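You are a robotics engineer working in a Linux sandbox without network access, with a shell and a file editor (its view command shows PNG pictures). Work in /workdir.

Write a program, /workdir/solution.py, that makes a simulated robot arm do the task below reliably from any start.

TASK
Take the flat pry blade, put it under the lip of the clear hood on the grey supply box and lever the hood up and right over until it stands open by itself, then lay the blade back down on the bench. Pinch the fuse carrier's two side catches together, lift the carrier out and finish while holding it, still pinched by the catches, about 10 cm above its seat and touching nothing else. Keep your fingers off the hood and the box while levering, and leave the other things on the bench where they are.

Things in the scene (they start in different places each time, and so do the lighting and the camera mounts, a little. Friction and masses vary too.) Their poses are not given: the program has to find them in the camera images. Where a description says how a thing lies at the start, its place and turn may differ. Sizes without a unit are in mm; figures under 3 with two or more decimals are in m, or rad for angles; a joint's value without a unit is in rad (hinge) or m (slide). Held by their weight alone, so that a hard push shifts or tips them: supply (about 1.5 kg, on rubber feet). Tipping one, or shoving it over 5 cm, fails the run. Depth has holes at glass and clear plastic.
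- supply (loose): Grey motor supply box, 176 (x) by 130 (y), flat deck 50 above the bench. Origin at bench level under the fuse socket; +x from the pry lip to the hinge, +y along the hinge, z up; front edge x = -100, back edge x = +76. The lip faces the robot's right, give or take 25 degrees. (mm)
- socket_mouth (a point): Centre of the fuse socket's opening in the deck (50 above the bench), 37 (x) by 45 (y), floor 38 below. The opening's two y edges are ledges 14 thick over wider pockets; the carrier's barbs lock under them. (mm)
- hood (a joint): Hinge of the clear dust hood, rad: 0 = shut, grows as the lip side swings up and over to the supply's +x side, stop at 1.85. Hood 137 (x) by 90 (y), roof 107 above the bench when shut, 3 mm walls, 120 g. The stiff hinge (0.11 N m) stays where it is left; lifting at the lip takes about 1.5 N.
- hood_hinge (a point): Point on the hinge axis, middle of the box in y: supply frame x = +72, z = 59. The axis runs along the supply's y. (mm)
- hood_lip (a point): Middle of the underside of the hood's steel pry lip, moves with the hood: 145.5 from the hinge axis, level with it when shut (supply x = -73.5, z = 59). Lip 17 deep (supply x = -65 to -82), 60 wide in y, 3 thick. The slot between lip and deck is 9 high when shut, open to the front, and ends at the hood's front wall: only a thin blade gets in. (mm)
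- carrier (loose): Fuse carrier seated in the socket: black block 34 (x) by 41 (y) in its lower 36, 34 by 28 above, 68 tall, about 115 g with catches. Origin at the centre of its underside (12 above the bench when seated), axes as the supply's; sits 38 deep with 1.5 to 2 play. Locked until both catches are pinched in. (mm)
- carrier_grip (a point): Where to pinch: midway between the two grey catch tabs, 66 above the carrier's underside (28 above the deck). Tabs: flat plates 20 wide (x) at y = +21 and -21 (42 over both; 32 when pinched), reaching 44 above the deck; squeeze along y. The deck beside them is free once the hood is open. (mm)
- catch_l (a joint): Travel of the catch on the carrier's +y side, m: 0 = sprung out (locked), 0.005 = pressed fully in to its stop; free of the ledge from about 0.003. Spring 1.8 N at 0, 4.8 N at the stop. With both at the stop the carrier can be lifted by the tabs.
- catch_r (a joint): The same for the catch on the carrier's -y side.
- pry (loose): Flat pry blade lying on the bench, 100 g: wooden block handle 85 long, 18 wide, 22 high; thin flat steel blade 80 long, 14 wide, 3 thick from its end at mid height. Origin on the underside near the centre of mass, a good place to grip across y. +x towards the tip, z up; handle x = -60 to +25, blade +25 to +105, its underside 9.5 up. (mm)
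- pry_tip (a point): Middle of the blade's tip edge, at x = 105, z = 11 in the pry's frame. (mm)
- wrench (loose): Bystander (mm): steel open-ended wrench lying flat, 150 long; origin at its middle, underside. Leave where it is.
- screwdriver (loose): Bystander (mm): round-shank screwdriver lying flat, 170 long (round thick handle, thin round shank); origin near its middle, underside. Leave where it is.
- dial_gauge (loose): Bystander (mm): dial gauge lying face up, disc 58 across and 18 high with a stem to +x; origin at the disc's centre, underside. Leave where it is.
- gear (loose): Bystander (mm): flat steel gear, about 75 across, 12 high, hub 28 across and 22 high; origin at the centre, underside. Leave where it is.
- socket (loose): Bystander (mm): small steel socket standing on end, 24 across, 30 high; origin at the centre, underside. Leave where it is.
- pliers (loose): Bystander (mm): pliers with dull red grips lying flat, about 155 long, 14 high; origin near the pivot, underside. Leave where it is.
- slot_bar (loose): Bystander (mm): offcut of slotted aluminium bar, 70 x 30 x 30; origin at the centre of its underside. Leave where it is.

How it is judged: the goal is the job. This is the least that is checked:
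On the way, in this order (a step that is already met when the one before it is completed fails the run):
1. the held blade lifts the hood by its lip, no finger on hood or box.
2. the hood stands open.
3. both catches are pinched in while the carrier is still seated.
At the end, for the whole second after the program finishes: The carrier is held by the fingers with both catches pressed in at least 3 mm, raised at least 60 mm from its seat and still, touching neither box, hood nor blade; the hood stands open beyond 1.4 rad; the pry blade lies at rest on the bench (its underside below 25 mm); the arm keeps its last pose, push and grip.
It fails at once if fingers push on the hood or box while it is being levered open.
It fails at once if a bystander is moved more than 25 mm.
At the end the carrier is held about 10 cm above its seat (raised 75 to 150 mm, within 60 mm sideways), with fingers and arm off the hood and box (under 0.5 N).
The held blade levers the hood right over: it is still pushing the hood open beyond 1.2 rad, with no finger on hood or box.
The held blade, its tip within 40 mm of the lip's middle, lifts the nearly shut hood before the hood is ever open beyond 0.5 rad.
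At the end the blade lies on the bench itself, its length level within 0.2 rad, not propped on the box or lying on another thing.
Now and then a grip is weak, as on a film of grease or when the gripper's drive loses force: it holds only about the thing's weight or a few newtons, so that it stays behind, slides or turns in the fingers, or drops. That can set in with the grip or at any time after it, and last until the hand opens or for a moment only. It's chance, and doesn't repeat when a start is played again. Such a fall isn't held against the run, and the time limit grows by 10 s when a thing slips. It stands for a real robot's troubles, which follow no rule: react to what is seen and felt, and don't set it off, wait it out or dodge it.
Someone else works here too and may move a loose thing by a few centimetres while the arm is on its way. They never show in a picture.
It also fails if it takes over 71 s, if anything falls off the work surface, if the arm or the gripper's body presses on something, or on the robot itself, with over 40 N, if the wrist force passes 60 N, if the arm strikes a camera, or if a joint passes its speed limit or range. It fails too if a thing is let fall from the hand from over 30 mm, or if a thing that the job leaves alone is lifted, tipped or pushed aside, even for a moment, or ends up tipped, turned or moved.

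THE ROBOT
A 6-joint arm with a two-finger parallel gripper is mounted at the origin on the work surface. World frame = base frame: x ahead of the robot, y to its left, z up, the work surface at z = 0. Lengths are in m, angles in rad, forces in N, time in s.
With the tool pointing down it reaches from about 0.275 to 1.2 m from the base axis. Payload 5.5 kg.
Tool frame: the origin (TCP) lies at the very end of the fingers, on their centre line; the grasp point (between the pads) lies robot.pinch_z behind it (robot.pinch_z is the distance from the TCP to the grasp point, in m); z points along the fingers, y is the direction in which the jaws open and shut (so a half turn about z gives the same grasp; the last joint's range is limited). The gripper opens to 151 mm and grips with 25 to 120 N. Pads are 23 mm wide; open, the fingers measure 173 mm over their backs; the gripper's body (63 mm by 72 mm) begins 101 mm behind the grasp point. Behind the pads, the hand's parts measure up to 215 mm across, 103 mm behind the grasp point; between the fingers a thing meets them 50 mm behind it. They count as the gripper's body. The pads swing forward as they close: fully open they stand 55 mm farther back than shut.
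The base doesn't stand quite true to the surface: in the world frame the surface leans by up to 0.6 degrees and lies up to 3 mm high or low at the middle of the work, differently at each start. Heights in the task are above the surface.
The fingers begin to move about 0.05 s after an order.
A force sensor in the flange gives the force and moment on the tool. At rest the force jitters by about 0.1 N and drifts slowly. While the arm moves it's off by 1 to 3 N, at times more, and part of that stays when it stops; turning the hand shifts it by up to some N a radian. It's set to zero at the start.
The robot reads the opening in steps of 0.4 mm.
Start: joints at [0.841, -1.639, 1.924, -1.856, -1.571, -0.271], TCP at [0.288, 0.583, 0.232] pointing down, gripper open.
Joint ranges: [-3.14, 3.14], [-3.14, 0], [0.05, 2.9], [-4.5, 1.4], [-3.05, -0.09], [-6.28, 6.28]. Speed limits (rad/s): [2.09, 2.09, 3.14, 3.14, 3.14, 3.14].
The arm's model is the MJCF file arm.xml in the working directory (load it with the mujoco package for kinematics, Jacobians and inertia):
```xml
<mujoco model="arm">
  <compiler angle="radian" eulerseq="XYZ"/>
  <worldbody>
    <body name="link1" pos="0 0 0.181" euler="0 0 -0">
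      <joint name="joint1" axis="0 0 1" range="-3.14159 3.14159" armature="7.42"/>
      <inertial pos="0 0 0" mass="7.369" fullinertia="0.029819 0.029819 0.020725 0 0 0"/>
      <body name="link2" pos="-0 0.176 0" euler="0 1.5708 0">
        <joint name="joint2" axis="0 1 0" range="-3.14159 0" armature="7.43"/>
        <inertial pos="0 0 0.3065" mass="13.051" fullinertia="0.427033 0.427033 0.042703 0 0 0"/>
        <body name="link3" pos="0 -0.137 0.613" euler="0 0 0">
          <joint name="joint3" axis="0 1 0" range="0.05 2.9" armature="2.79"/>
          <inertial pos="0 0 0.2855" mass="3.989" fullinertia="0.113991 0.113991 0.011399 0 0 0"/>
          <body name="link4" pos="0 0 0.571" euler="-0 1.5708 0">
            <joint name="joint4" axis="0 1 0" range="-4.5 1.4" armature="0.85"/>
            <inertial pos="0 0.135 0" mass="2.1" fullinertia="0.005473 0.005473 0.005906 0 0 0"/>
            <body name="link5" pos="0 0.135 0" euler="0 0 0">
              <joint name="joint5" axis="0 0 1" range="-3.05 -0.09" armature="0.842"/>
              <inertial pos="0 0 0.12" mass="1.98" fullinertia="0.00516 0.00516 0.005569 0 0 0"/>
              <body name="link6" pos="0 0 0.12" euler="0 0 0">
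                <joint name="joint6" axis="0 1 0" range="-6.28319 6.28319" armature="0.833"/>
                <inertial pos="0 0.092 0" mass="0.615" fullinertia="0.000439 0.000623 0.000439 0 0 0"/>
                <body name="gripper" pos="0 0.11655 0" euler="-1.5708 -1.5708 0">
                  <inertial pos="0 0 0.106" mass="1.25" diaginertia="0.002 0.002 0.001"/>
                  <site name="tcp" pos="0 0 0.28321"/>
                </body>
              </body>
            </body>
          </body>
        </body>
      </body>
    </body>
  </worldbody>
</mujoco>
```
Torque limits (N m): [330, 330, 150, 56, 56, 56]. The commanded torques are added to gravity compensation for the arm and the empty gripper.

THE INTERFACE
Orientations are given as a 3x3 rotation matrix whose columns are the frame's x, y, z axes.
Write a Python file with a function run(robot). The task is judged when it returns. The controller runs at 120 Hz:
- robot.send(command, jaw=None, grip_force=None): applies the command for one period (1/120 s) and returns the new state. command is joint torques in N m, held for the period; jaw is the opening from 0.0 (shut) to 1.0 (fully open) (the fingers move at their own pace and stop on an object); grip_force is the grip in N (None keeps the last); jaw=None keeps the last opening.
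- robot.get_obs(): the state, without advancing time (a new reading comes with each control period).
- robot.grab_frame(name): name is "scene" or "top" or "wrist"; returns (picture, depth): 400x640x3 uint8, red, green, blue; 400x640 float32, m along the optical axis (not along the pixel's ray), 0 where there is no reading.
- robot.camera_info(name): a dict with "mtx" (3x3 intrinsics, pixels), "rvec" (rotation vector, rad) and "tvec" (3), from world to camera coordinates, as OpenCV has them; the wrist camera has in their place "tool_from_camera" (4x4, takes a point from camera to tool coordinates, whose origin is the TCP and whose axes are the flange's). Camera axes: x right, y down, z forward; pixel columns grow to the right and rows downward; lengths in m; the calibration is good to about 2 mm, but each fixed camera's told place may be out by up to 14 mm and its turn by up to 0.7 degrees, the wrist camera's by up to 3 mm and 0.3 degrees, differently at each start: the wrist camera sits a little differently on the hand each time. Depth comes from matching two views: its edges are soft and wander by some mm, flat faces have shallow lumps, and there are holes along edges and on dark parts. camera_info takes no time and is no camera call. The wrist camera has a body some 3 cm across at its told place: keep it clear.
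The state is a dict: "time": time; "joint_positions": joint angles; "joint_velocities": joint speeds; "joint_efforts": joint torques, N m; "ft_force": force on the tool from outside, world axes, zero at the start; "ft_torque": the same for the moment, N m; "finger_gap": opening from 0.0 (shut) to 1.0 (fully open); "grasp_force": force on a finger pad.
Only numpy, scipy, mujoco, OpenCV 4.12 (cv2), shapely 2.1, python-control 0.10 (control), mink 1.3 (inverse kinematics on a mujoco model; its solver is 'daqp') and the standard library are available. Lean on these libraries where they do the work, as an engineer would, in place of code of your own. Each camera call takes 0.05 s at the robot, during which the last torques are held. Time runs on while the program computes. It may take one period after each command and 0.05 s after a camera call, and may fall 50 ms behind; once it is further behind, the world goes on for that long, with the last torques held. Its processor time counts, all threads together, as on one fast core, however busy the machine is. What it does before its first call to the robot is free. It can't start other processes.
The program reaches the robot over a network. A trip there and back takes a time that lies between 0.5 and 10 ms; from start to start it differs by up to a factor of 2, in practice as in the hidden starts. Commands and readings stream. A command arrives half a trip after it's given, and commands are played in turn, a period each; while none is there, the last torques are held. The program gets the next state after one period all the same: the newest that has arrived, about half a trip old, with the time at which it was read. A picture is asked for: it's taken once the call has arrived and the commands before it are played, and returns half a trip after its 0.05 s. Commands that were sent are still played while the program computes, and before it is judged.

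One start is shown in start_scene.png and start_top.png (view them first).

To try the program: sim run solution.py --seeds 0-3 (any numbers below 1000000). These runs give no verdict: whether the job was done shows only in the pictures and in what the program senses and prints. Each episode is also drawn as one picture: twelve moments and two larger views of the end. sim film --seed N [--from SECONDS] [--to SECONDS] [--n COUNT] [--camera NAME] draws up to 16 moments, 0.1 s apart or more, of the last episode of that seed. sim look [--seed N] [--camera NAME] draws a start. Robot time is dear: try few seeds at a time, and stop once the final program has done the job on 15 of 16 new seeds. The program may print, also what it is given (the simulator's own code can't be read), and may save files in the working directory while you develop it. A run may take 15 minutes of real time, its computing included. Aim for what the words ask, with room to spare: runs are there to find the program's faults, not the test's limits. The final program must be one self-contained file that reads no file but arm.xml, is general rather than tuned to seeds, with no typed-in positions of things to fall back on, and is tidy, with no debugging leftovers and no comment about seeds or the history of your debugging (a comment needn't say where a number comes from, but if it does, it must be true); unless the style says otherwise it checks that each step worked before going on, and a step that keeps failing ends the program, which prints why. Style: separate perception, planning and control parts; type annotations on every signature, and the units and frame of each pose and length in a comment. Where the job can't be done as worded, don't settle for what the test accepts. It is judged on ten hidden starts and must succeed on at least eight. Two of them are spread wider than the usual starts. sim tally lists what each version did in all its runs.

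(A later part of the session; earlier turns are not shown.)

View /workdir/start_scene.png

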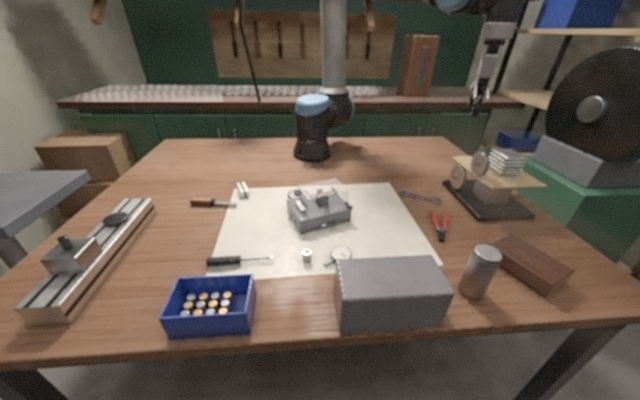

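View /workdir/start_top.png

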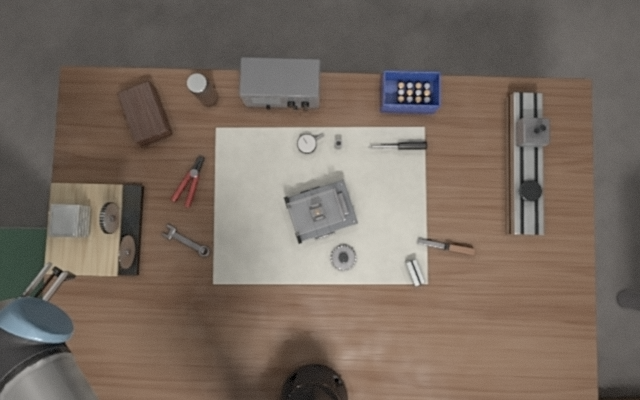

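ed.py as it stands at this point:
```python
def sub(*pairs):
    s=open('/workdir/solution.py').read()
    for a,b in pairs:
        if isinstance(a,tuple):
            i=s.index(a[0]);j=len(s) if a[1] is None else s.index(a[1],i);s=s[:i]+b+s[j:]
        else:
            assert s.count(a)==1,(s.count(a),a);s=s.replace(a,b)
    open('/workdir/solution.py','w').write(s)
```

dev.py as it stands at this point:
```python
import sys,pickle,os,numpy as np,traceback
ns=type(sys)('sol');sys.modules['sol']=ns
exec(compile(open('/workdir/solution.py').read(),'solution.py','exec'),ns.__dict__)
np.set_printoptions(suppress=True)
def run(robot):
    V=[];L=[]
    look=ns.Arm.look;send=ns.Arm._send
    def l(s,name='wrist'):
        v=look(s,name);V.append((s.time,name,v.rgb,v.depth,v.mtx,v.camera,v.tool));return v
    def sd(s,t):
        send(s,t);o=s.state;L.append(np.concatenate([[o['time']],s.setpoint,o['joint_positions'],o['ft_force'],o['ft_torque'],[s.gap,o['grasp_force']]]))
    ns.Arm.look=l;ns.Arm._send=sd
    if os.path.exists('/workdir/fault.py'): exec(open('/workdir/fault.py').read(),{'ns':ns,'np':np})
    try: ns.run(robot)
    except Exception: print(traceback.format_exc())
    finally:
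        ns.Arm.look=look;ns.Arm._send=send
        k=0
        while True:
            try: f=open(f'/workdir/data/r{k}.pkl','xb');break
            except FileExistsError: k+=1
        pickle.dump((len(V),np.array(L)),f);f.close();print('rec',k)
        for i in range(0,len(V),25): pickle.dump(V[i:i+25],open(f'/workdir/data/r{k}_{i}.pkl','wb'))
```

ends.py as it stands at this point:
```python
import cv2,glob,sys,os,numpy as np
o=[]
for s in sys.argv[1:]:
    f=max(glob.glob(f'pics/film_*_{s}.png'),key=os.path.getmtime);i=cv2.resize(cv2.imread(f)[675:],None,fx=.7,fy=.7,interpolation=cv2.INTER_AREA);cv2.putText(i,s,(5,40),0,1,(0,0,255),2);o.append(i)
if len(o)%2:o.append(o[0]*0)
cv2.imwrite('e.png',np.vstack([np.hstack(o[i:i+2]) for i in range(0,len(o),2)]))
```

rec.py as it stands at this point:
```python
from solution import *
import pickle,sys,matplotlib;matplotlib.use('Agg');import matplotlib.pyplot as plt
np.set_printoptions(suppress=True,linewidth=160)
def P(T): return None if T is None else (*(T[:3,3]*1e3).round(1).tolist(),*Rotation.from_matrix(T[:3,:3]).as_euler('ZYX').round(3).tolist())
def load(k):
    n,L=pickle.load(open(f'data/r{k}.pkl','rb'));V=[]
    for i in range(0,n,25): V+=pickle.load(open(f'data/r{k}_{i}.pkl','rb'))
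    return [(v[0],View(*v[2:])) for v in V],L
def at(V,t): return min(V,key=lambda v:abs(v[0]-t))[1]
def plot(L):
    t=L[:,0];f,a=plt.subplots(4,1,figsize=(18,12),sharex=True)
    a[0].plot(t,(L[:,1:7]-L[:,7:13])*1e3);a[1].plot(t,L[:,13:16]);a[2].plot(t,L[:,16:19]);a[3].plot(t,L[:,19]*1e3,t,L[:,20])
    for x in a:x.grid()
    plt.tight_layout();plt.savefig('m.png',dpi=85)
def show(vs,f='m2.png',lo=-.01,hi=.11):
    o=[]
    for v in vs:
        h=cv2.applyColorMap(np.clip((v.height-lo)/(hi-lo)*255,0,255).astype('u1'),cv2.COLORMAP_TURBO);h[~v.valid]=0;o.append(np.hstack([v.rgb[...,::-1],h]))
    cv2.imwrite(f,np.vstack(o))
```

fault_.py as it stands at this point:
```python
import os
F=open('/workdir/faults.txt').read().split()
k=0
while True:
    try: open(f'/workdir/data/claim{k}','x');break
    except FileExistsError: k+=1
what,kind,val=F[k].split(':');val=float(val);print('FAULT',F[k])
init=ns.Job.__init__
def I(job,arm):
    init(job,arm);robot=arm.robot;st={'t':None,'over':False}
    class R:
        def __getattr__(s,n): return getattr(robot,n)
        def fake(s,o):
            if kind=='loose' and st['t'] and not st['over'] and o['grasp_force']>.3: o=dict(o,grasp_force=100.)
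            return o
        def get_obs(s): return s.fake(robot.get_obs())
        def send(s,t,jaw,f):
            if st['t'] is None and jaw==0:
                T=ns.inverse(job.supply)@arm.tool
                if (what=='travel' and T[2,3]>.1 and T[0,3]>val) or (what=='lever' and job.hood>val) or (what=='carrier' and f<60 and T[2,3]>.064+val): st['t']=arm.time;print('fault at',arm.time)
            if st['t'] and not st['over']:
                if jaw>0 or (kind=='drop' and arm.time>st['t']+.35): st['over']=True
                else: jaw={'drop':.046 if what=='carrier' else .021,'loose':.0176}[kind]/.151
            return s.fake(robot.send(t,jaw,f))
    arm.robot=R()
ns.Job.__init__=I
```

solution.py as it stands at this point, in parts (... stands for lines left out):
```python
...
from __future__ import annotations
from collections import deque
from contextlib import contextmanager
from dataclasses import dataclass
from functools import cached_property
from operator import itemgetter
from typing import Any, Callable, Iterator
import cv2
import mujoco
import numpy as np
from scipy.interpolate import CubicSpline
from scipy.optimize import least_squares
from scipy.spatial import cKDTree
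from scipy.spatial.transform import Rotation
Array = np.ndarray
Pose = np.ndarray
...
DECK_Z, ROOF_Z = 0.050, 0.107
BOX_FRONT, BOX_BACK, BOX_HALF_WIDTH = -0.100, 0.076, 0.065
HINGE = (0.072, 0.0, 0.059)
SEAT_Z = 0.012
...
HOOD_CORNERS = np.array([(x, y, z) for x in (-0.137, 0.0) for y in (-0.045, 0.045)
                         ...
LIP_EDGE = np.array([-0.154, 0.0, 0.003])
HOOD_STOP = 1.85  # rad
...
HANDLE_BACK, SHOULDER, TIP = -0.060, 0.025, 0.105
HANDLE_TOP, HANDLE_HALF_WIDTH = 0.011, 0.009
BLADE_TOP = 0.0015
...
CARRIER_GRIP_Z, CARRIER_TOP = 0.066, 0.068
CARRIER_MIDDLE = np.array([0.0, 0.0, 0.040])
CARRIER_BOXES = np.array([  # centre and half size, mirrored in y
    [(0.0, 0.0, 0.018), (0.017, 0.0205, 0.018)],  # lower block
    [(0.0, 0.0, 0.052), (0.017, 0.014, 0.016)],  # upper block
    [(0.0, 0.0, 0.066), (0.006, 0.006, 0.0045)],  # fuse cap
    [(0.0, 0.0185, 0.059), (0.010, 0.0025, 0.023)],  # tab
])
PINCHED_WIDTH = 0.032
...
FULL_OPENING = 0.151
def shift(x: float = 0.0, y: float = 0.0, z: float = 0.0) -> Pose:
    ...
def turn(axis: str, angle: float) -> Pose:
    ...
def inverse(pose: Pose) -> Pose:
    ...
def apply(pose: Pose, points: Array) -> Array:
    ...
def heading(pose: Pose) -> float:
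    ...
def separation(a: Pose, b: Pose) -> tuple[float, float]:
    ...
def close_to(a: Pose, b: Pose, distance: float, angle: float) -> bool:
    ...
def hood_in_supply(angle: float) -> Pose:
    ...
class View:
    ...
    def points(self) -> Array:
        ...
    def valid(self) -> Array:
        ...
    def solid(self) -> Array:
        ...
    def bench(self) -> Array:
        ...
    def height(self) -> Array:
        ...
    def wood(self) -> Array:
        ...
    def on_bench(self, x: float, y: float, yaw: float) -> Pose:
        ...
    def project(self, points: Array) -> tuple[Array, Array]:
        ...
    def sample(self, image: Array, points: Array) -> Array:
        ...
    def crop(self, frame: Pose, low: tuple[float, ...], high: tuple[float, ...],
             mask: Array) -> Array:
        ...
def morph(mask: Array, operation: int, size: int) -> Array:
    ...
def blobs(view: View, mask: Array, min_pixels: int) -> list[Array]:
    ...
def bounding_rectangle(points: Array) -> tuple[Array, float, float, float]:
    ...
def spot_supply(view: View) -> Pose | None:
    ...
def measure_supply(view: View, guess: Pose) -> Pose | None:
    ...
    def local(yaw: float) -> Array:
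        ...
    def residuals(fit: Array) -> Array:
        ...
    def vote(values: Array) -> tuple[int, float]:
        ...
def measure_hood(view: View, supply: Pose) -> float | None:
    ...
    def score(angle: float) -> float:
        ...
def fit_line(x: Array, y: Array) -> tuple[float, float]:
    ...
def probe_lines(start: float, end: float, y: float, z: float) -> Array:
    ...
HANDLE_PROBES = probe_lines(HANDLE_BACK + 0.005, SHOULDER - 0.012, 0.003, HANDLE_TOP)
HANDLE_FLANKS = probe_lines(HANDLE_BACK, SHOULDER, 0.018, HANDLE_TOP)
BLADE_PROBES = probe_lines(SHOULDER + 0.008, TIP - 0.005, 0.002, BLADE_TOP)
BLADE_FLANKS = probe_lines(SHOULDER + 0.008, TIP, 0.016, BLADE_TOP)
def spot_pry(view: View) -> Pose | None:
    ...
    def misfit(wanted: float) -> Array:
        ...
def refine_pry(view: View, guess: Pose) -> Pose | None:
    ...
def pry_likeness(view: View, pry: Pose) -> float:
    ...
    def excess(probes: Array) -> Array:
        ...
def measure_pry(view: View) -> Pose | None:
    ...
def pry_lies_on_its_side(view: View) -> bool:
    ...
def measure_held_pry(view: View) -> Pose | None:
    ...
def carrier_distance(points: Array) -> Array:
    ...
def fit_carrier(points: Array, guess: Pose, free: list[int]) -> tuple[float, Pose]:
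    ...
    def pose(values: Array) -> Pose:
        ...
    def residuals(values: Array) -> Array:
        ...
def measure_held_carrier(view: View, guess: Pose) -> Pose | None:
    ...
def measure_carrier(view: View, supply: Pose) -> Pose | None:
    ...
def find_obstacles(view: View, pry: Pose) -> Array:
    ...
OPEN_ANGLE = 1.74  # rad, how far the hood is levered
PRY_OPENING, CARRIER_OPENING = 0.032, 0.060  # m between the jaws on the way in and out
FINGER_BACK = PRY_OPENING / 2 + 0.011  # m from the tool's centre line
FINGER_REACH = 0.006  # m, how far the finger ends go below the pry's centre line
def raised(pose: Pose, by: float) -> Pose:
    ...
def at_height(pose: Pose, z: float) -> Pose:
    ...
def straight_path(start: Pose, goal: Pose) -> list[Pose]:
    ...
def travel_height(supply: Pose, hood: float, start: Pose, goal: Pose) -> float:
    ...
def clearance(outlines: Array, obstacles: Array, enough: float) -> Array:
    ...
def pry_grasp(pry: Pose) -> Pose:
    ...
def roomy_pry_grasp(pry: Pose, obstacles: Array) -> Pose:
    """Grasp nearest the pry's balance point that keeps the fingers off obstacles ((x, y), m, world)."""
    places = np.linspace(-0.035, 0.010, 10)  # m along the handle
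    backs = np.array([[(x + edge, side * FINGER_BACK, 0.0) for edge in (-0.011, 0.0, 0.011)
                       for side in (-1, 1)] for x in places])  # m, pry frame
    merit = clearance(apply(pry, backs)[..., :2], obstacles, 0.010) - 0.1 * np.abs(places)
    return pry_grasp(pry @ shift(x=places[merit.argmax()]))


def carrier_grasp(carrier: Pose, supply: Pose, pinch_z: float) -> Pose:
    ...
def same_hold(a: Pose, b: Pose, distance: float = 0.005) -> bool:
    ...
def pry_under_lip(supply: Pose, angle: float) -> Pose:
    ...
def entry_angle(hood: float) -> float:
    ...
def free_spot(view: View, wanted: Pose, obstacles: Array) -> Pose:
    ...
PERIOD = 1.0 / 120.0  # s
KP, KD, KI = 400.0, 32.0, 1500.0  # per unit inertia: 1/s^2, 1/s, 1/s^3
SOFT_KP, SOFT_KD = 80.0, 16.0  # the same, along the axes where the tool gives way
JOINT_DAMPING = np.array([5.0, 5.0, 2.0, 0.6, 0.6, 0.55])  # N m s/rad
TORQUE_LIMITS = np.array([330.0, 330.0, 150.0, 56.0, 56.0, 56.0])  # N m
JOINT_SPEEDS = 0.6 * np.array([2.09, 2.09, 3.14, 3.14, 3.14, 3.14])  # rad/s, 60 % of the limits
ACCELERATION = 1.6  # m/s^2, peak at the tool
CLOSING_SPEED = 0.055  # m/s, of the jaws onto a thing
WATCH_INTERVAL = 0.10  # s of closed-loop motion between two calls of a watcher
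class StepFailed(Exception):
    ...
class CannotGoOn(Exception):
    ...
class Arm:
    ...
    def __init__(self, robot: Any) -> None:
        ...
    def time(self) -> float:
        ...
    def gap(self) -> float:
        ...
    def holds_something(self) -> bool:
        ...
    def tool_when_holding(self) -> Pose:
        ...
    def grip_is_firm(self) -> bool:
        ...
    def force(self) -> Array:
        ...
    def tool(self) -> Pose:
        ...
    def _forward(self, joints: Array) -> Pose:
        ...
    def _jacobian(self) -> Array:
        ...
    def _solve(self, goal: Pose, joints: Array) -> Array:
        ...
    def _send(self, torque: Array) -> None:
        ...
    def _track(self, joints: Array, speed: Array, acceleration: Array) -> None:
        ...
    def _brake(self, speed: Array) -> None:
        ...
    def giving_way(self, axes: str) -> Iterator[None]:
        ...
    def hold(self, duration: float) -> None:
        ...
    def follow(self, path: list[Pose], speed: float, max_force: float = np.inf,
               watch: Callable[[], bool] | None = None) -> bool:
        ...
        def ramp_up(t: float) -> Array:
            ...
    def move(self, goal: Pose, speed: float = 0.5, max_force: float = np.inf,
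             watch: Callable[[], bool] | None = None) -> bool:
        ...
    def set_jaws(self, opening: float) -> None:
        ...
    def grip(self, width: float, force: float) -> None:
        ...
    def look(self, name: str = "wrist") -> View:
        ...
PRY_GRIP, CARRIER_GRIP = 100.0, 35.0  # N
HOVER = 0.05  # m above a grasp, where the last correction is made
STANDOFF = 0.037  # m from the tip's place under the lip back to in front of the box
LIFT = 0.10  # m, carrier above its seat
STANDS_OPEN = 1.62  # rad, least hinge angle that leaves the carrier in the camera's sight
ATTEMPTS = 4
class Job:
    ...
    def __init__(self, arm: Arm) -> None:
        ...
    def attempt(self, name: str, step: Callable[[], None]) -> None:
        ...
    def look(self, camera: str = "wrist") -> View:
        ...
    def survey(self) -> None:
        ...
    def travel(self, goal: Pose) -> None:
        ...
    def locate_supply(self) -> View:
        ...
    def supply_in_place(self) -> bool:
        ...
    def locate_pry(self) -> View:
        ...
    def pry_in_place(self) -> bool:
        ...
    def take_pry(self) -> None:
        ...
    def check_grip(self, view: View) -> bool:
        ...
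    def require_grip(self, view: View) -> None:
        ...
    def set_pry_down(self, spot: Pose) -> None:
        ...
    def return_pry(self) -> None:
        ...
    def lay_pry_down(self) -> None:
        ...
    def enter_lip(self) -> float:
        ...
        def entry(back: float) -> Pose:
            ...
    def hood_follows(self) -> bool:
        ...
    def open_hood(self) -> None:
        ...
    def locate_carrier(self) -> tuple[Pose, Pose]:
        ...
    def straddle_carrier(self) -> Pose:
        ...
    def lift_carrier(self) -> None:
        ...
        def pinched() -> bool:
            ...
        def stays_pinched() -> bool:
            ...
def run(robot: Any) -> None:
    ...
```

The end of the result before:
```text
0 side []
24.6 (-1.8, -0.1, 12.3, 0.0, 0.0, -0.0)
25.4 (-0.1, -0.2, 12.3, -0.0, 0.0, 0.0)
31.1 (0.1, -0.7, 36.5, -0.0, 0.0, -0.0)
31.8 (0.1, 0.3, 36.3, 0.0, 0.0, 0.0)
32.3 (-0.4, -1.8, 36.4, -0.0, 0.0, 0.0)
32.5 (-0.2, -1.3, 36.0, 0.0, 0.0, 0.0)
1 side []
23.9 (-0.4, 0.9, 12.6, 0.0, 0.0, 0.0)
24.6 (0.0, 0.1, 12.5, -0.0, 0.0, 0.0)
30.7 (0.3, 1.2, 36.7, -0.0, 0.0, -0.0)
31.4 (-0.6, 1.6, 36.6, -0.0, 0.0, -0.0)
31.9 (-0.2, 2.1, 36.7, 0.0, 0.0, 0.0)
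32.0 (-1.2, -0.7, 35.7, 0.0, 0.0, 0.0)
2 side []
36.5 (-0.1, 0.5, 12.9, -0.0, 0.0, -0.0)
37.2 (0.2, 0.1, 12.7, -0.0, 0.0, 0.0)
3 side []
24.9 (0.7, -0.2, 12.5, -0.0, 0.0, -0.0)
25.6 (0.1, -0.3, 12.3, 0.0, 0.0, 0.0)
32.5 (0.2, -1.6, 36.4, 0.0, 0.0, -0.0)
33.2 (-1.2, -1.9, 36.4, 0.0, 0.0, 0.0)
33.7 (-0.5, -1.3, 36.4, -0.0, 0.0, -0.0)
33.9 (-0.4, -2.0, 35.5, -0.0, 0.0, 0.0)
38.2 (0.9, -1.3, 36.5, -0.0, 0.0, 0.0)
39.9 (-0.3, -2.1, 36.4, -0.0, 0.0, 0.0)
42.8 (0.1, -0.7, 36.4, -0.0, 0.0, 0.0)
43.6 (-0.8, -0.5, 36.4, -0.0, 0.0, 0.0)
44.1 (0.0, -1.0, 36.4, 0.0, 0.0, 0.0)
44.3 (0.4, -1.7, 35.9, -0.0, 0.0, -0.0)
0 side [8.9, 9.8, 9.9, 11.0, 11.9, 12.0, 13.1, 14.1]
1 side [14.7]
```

```bash
cd /workdir; python - <<'E'
from ed import sub
sub(('np.linspace(-0.035, 0.010, 10)  # m along the handle','np.linspace(-0.015, 0.010, 6)  # m along the handle; the camera must see past the tip'))
E
rm -f data/r* data/claim*; cat > fault.py <<'E'
k=0
while True:
    try: open(f'/workdir/data/claim{k}','x');break
    except FileExistsError: k+=1
x=(-.015,.01)[k];print('place',x)
ns.roomy_pry_grasp=lambda p,o: ns.pry_grasp(p@ns.shift(x=x))
E
sim run dev.py --seeds 109,114 | grep -v -E "drawn|survey the bench: done"; rm fault.py;  sim run dev.py --seeds 106,107,119,123 | grep -v -E "drawn|survey the bench: done"; python ends.py 109 114 106 107 119 123
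```

View /workdir/e.png

```text
seed 109: ran (32.16 s, 0.12 s of it while the program computed)
  peaks (forces smoothed over 0.04 s; joint_speed as a share of its limit): {'wrist_N': 7.24, 'joint_speed': 0.6}
  printed:
    place 0.01
     17.2 s  open the hood: done
     21.9 s  lay the pry down: done
     30.7 s  lift the carrier: done
    rec 1
seed 114: ran (31.88 s, 0.13 s of it while the program computed)
  peaks (forces smoothed over 0.04 s; joint_speed as a share of its limit): {'wrist_N': 7.16, 'joint_speed': 0.6}
  printed:
    place -0.015
     16.8 s  open the hood: done
     21.7 s  lay the pry down: done
     30.5 s  lift the carrier: done
    rec 0
2 run
seed 106: ran (31.43 s, 0.05 s of it while the program computed)
  peaks (forces smoothed over 0.04 s; joint_speed as a share of its limit): {'wrist_N': 9.87, 'joint_speed': 0.6}
  printed:
     16.9 s  open the hood: done
     21.5 s  lay the pry down: done
     30.0 s  lift the carrier: done
    rec 4
seed 107: ran (32.0 s, 0.17 s of it while the program computed)
  peaks (forces smoothed over 0.04 s; joint_speed as a share of its limit): {'wrist_N': 7.5, 'joint_speed': 0.61}
  printed:
     17.2 s  open the hood: done
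     21.9 s  lay the pry down: done
     30.5 s  lift the carrier: done
    rec 5
seed 119: ran (29.52 s, 0.36 s of it while the program computed)
  peaks (forces smoothed over 0.04 s; joint_speed as a share of its limit): {'wrist_N': 29.95, 'joint_speed': 0.6}; upsets: ['pry was moved 27 mm at 2.2 s']
  printed:
      8.2 s  open the hood: the fingers don't get round the handle
     14.8 s  open the hood: the fingers don't get round the handle
     21.4 s  open the hood: the fingers don't get round the handle
     28.0 s  open the hood: the fingers don't get round the handle
    Giving up: 'open the hood' failed 4 times
    rec 2
seed 123: ran (29.84 s, 0.19 s of it while the program computed)
  peaks (forces smoothed over 0.04 s; joint_speed as a share of its limit): {'wrist_N': 7.47, 'joint_speed': 0.53}; upsets: ['pry was moved 18 mm at 1.8 s']
  printed:
     16.1 s  open the hood: done
     20.2 s  lay the pry down: done
     28.4 s  lift the carrier: done
    rec 3
4 run
```

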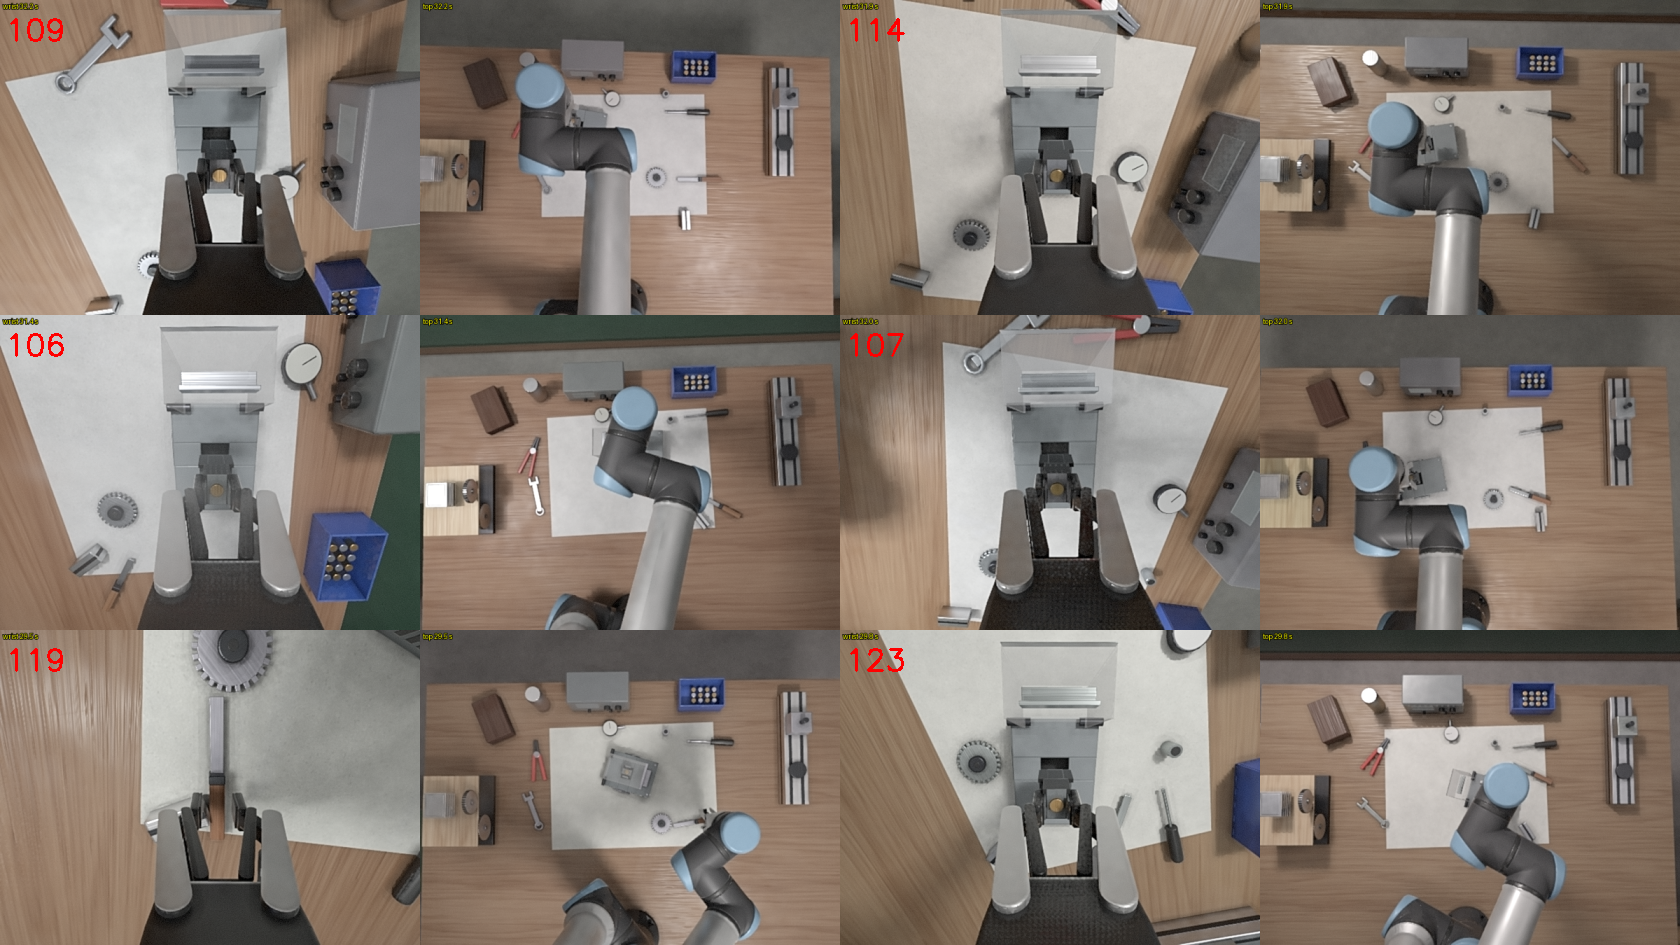

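```bash
cd /workdir; cp data/r2* keep/; cat > t7.py <<'E'
from rec import *
V,L=load(2);f,a=plt.subplots(2,3,figsize=(20,12))
for t,v in V[1:8]:print(round(t,2),P(measure_pry(v)),P(v.tool))
p=measure_pry(V[1][1])
for i in (0,1):
    v=V[1+i][1];a[i,0].imshow(v.rgb[60:300,200:440]);q=v.crop(p,(-.09,-.09,-.02),(.14,.1,.04),v.valid)*1e3;a[i,1].scatter(q[:,0],q[:,1],c=q[:,2],s=9,cmap='turbo');o=find_obstacles(v,p);o=apply(inverse(p),np.c_[o,o[:,0]*0])*1e3;a[i,1].plot(o[:,0],o[:,1],'k.',ms=2);a[i,1].axis([-90,140,-90,100]);a[i,1].grid()
v=V[1][1];q=v.crop(v.tool,(-.05,-.07,-.13),(.05,.07,.01),v.valid)*1e3;a[0,2].scatter(q[:,1],-q[:,2],s=3);a[0,2].grid();a[1,2].scatter(q[:,0],-q[:,2],s=3);a[1,2].grid()
import mujoco
m=mujoco.MjModel.from_xml_path('arm.xml');d=mujoco.MjData(m);i=np.argmax(L[:,15]>10);d.qpos[:]=L[i,7:13];mujoco.mj_kinematics(m,d);print(L[i,0],apply(inverse(p),d.site_xpos[0]))
plt.tight_layout();plt.savefig('m.png',dpi=80)
E
python t7.py
```

View /workdir/m.png

```text
2.79 (415.0, -258.6, 11.3, 1.593, 0.003, -0.0) (436.5, -233.8, 170.0, 1.571, -0.0, 3.142)
3.67 (413.8, -256.1, 11.0, 1.577, -0.0, -0.0) (415.0, -258.6, 55.4, 1.593, 0.003, 3.141)
4.01 (413.7, -256.5, 11.6, 1.577, 0.0, -0.0) (414.7, -258.1, 44.8, 1.59, 0.002, 3.142)
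4.17 (413.6, -256.2, 11.1, 1.573, 0.002, 0.0) (414.4, -257.5, 32.6, 1.586, 0.001, 3.141)
4.94 (413.5, -256.4, 11.1, 1.573, 0.001, -0.0) (413.7, -256.0, 55.0, 1.578, -0.001, -3.141)
5.27 (413.5, -256.5, 11.1, 1.572, 0.0, -0.0) (413.7, -256.2, 44.5, 1.576, -0.0, 3.142)
5.44 (413.6, -256.1, 11.1, 1.574, 0.001, -0.0) (413.7, -256.3, 32.8, 1.575, 0.0, 3.142)
4.2167 [0.00136385 0.00067059 0.01486018]
```

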